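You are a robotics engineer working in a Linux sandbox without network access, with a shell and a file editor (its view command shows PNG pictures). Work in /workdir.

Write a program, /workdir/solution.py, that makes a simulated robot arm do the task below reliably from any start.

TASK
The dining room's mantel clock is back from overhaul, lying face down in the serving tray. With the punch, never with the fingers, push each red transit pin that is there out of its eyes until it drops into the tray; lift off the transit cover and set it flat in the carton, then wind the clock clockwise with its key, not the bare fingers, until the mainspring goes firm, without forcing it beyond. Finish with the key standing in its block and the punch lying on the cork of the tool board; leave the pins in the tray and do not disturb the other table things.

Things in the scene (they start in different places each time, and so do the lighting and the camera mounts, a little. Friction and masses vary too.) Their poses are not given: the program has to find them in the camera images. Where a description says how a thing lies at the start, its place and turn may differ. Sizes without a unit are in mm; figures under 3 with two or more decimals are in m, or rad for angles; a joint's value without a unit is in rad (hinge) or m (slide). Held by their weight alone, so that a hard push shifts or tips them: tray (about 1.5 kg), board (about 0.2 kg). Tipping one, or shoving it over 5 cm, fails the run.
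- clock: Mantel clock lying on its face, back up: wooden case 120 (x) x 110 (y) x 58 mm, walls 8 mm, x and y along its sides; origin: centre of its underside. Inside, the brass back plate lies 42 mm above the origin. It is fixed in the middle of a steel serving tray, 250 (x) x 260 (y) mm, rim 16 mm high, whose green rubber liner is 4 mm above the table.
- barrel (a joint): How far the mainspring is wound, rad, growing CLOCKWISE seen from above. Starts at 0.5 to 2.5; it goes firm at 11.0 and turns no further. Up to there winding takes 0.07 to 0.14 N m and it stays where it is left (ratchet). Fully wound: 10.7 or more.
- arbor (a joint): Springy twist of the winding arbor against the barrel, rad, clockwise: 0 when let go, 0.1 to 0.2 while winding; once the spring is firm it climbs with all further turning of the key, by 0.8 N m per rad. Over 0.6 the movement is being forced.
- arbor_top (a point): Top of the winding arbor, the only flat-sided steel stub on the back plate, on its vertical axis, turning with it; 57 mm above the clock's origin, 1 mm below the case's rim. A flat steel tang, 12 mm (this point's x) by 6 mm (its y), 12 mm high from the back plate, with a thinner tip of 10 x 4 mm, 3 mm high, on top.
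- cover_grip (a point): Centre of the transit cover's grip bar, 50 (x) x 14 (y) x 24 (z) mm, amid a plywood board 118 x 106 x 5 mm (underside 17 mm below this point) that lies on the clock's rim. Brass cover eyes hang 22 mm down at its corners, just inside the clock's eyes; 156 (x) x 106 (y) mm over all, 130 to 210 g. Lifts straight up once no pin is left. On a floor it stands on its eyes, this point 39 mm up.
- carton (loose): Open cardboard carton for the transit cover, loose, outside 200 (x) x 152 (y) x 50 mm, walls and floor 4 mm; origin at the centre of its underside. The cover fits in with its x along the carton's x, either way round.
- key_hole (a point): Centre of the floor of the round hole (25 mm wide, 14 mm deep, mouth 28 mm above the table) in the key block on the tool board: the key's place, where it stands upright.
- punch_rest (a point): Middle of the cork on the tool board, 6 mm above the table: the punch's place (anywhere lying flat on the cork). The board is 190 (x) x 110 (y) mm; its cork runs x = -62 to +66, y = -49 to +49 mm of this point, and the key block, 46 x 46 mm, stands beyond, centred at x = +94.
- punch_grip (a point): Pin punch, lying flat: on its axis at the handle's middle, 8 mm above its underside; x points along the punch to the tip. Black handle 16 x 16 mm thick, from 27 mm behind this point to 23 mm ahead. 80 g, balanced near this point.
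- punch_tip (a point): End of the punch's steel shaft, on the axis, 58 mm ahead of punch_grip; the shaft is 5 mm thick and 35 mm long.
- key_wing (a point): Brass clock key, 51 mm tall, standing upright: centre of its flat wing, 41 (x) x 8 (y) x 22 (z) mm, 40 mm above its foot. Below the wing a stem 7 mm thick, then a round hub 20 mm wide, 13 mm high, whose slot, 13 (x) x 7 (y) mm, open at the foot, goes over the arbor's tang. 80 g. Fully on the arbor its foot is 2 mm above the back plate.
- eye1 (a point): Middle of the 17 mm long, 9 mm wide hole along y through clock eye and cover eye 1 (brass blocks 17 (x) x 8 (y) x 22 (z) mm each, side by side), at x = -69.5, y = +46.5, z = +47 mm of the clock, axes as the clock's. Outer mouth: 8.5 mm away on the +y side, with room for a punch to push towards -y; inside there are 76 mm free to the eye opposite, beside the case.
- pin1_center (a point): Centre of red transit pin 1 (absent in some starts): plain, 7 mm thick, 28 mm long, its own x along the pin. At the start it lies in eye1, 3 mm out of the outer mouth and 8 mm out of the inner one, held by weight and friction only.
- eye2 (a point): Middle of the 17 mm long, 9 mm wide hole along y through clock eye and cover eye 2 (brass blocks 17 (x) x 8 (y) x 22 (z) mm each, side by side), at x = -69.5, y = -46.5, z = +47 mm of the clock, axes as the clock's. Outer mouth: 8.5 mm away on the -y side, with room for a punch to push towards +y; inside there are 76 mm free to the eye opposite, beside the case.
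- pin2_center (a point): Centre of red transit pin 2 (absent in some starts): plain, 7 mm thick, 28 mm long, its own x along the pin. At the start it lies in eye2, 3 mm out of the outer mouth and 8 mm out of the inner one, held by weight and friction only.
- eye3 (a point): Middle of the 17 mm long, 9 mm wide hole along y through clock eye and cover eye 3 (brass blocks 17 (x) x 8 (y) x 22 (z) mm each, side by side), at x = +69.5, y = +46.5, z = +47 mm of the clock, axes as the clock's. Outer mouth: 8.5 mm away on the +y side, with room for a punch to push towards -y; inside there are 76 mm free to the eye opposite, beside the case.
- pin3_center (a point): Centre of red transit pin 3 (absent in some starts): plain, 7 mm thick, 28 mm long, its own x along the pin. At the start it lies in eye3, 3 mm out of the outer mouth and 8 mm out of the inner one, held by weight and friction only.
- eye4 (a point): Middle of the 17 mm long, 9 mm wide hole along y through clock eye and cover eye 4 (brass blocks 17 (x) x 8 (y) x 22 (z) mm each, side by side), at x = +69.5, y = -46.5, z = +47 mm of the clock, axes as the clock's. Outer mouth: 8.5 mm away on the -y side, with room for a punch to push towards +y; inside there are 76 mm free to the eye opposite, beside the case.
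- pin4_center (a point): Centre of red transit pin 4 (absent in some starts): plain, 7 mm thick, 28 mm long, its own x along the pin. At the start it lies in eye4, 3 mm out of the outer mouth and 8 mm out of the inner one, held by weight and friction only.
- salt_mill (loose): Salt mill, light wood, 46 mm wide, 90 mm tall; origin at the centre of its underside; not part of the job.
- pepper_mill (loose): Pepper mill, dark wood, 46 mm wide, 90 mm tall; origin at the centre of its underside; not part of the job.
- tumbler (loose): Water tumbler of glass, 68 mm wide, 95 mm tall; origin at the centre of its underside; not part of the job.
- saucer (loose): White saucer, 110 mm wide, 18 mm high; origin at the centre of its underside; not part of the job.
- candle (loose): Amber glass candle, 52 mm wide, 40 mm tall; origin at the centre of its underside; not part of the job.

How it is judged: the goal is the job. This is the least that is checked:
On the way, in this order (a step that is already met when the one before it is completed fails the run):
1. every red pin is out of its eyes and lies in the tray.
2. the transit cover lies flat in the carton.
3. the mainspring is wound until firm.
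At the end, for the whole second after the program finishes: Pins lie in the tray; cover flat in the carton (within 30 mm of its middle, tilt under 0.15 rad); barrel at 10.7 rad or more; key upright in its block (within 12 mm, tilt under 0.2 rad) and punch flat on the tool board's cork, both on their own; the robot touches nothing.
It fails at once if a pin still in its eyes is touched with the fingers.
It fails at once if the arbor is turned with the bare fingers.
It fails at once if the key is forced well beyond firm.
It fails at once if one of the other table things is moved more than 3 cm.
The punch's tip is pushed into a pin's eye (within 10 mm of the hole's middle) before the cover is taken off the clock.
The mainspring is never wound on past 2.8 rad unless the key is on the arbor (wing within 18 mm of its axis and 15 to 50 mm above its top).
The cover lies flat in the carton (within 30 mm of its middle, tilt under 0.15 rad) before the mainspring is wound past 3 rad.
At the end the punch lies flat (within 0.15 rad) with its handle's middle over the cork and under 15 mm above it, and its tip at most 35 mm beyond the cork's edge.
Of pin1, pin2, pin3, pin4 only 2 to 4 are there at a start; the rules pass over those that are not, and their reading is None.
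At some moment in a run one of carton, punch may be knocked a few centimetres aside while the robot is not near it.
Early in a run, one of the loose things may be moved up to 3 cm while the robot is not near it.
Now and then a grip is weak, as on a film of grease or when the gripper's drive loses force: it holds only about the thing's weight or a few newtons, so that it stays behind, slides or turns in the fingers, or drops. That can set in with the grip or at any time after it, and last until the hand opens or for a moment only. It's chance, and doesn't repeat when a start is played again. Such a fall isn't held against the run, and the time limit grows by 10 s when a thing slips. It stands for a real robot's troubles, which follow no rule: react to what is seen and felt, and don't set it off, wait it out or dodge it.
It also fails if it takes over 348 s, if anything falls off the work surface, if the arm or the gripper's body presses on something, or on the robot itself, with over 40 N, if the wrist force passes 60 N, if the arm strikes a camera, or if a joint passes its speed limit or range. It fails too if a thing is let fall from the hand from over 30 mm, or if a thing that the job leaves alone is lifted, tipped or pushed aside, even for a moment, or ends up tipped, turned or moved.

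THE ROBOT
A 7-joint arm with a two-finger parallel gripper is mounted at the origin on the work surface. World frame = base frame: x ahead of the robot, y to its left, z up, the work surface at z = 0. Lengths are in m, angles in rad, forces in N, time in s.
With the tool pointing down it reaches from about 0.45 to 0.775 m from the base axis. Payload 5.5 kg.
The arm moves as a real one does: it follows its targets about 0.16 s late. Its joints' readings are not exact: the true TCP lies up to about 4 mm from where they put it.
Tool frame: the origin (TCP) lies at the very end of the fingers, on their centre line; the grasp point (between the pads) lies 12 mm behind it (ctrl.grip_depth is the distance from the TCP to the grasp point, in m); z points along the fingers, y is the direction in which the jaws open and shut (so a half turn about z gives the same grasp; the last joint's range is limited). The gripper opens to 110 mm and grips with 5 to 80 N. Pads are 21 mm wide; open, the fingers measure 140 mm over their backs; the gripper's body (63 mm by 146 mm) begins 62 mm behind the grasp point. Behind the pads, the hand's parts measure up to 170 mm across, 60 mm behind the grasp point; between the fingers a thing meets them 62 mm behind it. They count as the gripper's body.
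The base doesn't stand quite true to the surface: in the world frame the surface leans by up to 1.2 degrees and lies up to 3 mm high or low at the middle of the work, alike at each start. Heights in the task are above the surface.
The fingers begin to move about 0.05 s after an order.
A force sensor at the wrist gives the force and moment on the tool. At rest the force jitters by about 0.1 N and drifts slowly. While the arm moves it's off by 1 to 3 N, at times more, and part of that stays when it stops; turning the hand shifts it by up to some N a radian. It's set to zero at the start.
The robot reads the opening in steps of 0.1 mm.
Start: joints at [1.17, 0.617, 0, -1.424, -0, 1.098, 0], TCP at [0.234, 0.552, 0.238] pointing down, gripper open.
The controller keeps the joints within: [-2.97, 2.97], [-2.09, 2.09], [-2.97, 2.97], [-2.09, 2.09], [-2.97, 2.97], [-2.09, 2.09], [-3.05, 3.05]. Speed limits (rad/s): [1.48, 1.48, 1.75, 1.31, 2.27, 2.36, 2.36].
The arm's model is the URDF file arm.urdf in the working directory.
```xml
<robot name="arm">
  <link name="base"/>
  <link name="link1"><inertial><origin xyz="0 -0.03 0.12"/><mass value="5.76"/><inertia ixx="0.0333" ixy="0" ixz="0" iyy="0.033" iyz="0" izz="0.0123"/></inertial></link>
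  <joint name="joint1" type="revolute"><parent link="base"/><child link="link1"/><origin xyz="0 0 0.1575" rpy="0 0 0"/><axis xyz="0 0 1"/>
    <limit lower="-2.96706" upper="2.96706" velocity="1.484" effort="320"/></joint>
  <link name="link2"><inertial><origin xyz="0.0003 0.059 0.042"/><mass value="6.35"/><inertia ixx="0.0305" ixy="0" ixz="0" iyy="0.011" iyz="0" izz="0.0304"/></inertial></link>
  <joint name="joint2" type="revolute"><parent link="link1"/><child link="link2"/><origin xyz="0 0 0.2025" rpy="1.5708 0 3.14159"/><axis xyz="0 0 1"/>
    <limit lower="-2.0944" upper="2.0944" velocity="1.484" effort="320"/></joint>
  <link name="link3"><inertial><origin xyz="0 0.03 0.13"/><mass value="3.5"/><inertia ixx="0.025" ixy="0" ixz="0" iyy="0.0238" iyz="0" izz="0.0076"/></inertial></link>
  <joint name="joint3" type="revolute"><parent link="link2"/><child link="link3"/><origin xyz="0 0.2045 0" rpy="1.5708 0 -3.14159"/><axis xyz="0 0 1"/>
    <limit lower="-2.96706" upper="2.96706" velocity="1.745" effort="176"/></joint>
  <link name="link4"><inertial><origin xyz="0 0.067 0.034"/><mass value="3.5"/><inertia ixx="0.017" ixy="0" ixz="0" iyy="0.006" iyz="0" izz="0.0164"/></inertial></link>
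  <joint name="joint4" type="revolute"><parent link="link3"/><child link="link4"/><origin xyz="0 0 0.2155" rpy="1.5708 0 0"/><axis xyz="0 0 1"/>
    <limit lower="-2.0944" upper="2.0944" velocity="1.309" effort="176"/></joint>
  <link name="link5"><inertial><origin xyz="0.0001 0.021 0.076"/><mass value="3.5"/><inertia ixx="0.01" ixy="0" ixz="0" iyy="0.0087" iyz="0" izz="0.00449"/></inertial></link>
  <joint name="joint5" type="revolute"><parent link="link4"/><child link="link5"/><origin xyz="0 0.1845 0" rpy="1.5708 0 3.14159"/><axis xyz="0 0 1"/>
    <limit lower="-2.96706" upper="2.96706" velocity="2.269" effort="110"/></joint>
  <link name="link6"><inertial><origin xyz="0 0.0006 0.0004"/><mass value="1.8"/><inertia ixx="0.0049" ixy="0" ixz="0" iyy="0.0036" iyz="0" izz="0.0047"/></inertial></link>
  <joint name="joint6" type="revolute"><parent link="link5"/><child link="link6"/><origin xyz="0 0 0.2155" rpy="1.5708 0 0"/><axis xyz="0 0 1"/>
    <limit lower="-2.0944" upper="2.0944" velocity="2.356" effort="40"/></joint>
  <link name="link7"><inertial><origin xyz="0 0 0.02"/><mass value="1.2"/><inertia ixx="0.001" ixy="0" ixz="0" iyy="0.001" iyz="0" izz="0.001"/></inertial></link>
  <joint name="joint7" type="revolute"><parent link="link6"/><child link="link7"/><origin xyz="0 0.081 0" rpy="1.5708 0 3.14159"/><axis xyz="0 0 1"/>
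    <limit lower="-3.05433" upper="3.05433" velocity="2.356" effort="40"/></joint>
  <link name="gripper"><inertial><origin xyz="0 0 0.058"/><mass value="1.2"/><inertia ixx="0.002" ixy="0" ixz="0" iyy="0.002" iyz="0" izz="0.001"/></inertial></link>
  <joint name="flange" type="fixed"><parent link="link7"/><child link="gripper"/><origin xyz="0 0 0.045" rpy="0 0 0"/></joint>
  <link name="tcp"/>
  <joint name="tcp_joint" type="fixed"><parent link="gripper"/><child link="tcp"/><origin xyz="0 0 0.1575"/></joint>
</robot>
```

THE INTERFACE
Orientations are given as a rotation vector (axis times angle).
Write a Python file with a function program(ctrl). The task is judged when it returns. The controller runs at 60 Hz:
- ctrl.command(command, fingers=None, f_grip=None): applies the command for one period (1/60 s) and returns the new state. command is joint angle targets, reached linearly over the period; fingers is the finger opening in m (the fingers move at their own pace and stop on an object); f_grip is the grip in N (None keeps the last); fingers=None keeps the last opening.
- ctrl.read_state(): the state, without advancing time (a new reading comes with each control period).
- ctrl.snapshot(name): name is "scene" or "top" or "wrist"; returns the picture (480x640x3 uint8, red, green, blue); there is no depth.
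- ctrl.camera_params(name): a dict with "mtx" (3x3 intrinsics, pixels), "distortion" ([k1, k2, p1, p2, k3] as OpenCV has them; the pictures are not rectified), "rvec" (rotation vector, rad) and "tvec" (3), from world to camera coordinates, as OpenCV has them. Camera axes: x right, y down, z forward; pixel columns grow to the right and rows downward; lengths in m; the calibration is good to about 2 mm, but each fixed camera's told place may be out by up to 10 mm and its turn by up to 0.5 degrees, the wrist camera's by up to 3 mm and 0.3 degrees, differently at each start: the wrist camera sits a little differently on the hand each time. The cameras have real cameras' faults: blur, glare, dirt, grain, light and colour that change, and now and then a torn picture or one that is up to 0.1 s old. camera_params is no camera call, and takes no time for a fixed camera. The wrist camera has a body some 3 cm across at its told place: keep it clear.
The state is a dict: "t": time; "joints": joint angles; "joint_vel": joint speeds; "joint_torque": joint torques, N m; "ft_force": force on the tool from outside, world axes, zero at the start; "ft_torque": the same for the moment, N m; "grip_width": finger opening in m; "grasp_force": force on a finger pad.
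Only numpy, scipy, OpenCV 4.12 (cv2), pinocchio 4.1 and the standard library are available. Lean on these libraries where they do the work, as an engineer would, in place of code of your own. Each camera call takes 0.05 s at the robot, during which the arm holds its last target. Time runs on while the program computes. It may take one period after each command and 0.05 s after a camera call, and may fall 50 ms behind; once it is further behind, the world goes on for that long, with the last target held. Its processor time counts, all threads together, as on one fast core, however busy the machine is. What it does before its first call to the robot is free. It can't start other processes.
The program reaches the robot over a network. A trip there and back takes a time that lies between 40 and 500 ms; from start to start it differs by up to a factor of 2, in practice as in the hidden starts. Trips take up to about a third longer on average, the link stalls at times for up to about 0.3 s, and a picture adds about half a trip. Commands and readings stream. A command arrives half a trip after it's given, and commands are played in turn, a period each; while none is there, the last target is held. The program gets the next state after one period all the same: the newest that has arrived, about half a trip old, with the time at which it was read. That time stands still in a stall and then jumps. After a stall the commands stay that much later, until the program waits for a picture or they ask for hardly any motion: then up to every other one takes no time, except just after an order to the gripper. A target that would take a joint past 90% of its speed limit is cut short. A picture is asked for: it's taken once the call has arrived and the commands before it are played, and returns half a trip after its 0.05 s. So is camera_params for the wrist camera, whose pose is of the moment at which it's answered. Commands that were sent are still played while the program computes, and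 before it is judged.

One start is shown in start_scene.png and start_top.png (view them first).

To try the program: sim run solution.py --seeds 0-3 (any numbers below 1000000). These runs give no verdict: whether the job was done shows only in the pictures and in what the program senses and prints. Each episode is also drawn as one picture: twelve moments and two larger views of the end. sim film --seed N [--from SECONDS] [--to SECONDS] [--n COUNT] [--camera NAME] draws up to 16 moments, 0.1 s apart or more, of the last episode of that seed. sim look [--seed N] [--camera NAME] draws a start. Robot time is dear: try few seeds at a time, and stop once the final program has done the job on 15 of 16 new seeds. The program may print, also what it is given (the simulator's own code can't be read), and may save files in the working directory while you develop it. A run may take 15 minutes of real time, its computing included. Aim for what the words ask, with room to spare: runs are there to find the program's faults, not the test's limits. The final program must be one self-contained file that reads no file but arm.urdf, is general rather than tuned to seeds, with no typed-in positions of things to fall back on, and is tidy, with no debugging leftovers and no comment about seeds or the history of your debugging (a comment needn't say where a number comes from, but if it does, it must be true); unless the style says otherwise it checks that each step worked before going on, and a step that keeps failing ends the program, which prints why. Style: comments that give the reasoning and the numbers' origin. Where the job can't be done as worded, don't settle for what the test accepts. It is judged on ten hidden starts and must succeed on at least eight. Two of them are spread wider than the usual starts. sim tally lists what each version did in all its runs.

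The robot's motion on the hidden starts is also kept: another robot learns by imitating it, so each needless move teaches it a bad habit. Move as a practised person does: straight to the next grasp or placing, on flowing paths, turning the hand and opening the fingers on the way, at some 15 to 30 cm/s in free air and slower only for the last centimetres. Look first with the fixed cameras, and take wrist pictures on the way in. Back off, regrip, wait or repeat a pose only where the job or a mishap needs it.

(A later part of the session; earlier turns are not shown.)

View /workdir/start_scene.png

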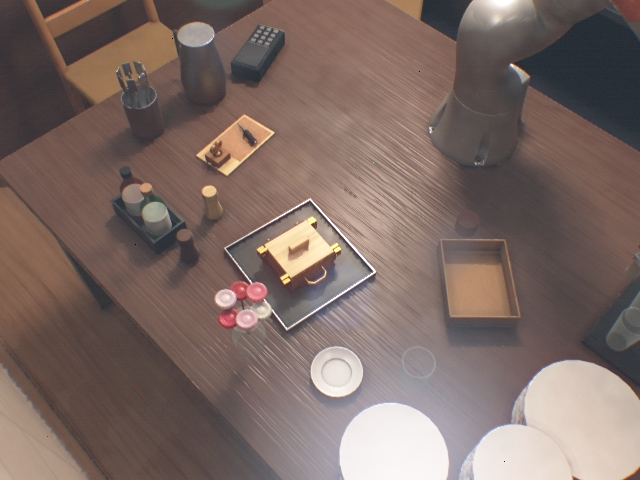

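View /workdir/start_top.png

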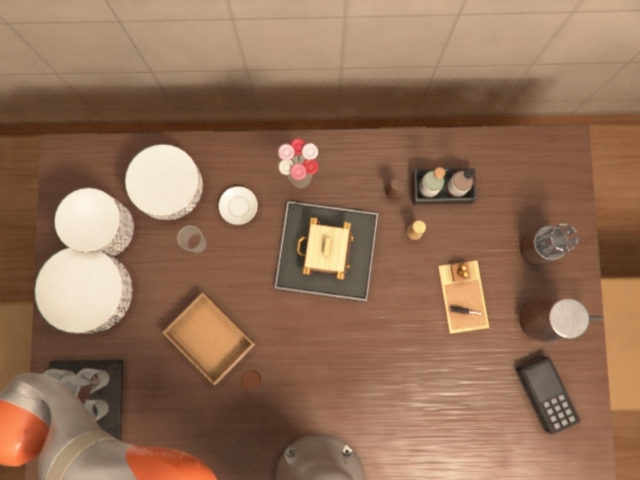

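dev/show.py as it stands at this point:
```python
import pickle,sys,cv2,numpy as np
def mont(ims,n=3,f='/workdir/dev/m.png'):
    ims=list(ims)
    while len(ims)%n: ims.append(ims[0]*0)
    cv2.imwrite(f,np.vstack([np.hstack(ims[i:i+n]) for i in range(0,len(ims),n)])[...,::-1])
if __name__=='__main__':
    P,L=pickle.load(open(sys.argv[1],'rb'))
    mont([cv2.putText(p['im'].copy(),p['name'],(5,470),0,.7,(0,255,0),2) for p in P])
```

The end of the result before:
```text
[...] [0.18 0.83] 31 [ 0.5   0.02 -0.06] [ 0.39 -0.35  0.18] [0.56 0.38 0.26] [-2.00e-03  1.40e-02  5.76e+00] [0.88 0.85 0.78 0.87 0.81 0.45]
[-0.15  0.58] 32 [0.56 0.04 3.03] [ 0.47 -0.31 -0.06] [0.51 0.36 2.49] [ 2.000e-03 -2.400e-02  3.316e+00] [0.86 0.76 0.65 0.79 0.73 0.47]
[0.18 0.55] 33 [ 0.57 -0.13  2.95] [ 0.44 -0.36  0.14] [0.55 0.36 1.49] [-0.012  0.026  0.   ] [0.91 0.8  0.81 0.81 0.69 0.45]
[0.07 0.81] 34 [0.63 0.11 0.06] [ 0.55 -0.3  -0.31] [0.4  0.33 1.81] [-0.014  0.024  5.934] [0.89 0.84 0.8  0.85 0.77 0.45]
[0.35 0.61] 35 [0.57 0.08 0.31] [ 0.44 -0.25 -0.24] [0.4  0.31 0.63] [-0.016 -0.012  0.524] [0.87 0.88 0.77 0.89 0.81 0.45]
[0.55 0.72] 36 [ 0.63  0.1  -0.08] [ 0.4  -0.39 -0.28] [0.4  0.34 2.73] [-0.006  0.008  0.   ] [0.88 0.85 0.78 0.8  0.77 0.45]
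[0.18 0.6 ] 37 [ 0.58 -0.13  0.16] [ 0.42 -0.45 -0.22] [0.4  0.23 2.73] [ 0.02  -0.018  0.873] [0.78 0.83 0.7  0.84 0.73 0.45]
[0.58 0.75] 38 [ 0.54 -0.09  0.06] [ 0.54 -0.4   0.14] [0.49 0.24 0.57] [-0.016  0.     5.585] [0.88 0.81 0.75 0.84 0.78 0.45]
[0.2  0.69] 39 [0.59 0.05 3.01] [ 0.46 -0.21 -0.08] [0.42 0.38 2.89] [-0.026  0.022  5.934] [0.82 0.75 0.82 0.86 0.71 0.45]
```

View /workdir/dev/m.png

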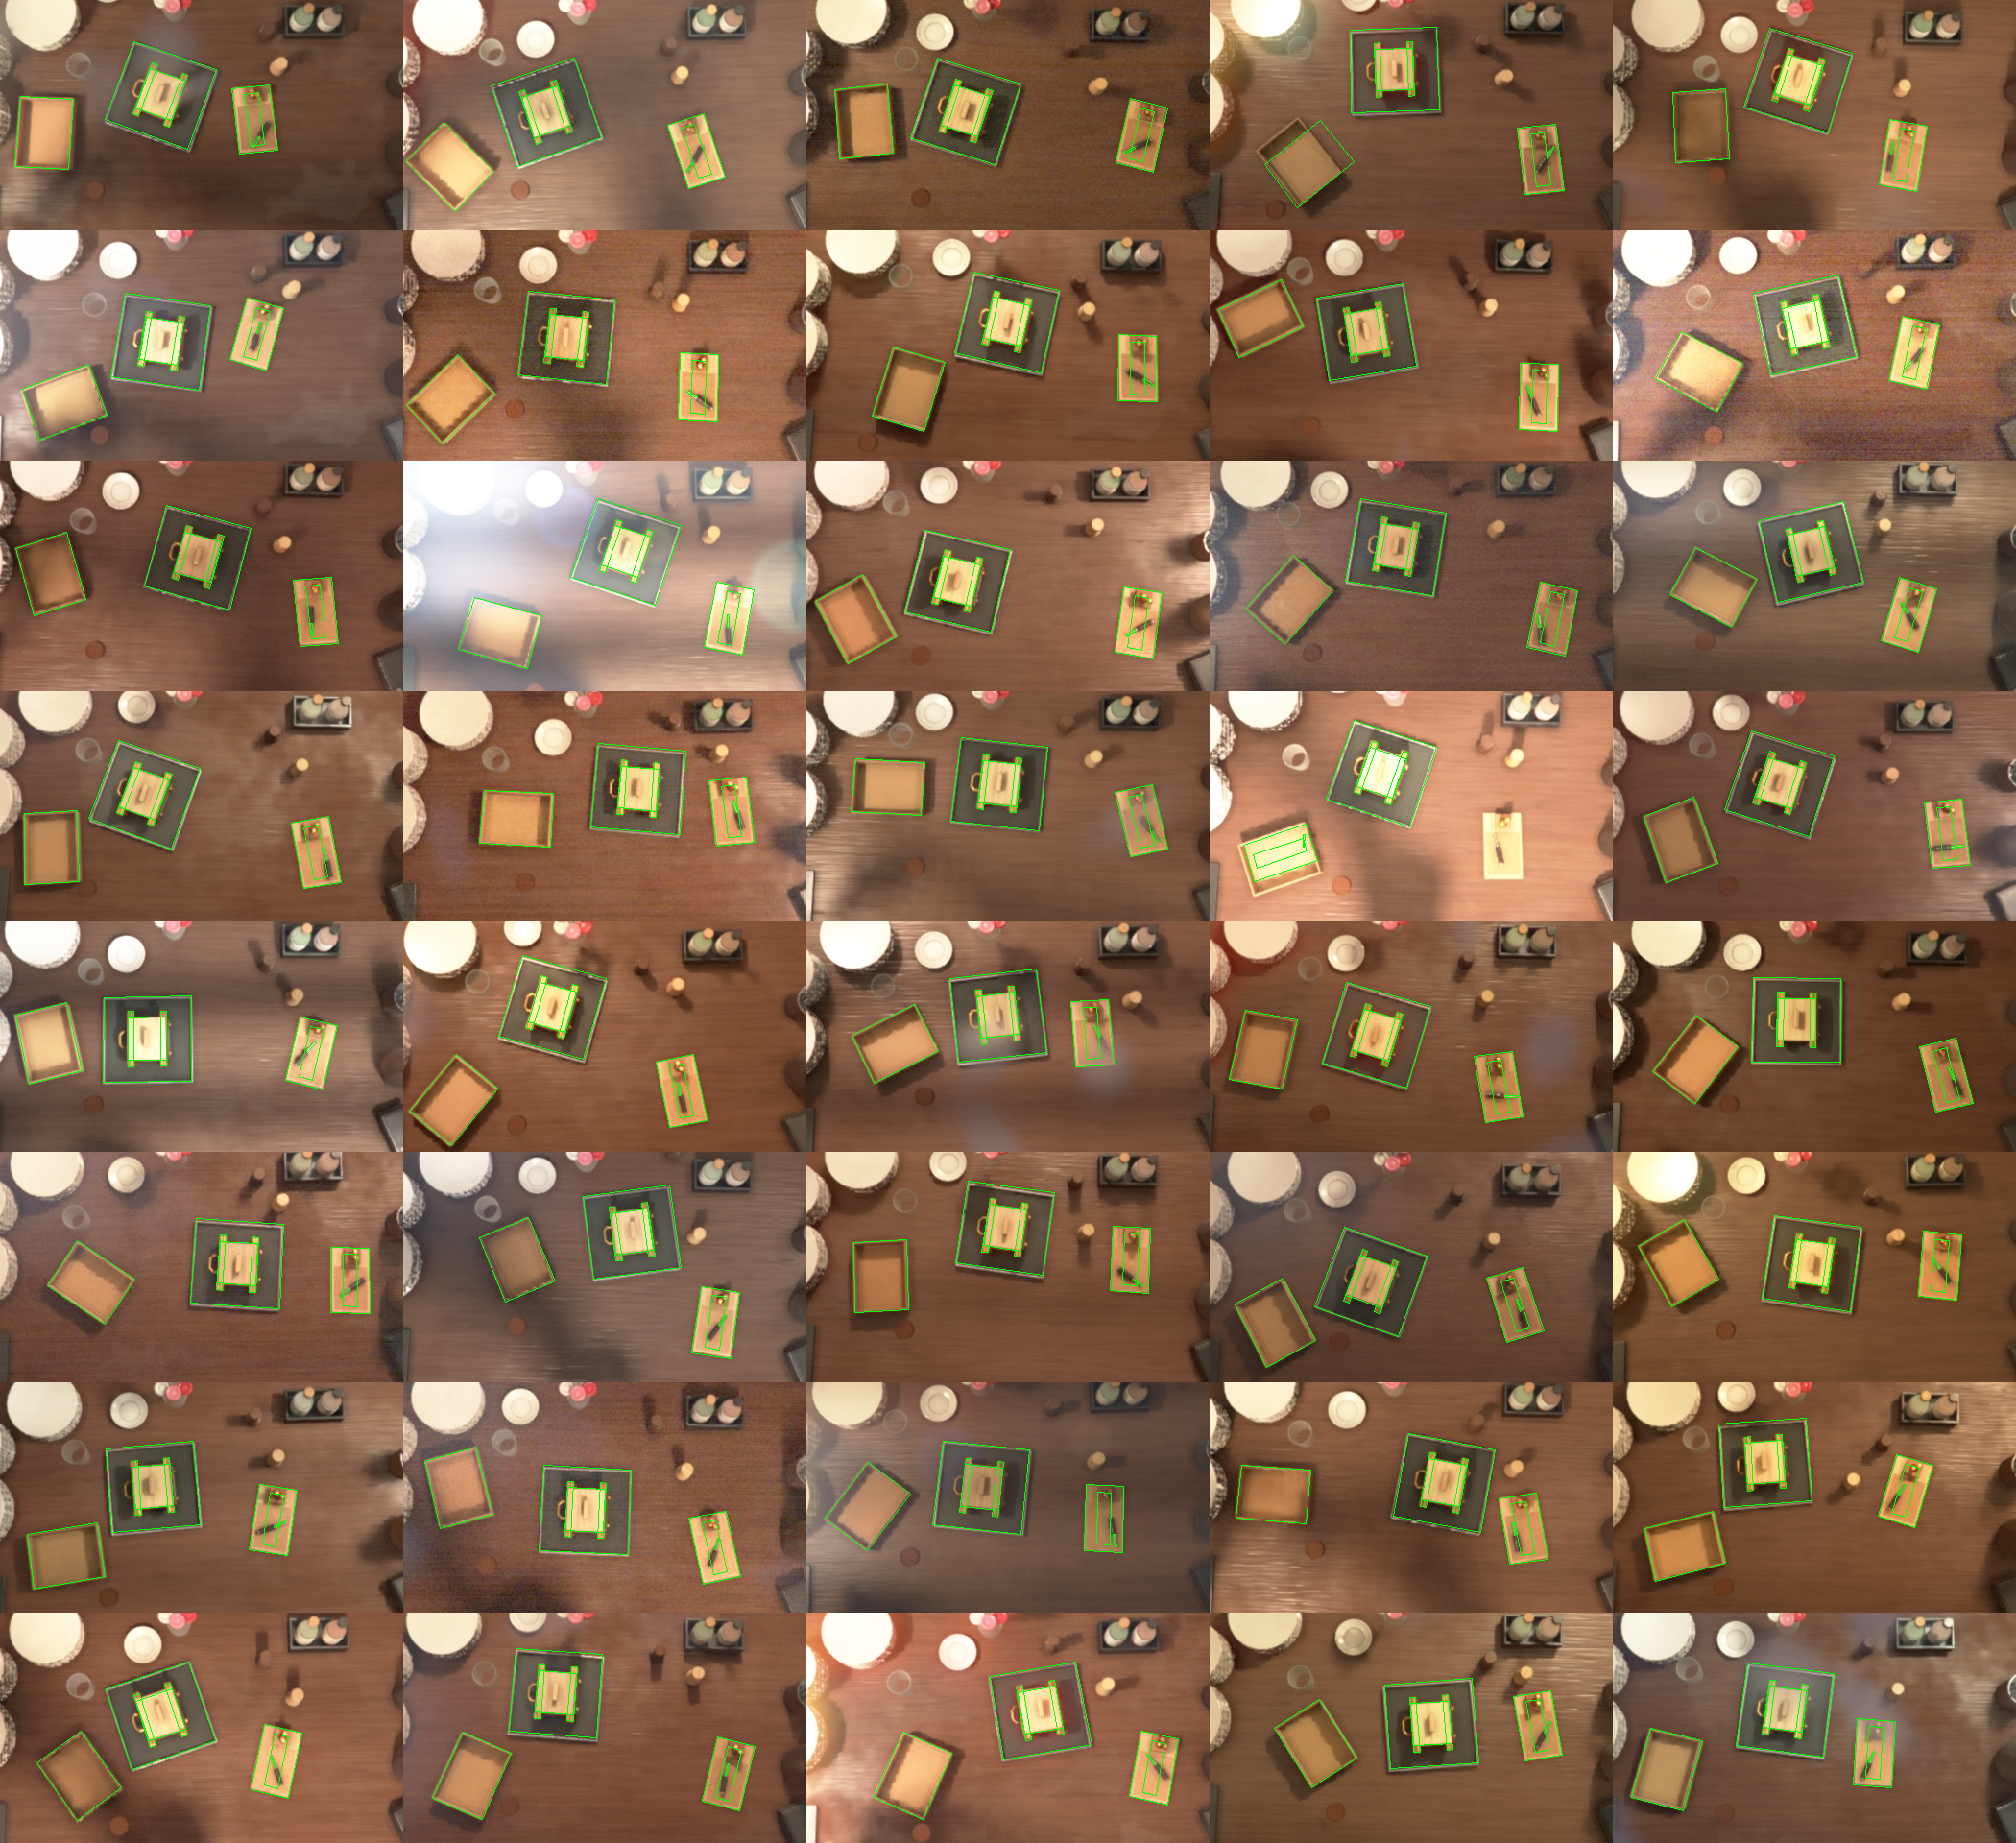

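```bash
cd /workdir; cat > dev/probe2.py <<'E'
import pickle,os
def program(ctrl):
    d={c:(ctrl.snapshot(c),ctrl.camera_params(c)) for c in('top','scene','wrist')};d['s']=ctrl.read_state()
    pickle.dump(d,open('/workdir/dev/data/c_%d.pkl'%int(abs(d['top'][1]['tvec'][2])*1e6),'wb'))
E
for s in 0 3 18 11 28 21 22 17 32 13 4 9 2 10; do sim run dev/probe2.py --seeds $s | head -1; mv dev/data/c_*.pkl dev/data/start_$s.pkl; done; cd dev; python3 -c "
from show import *
import glob
mont([pickle.load(open(f,'rb'))['wrist'][0] for f in sorted(glob.glob('data/start_*'))][:12],3)"
```

View /workdir/dev/m.png

```text
seed 0: ran (2.07 s)
seed 3: ran (2.07 s)
seed 18: ran (2.05 s)
seed 11: ran (2.08 s)
seed 28: ran (2.08 s)
seed 21: ran (2.28 s)
seed 22: ran (2.18 s)
seed 17: ran (2.23 s)
seed 32: ran (2.0 s)
seed 13: ran (2.12 s)
seed 4: ran (2.36 s)
seed 9: ran (2.21 s)
seed 2: ran (2.24 s)
seed 10: ran (2.02 s)
```

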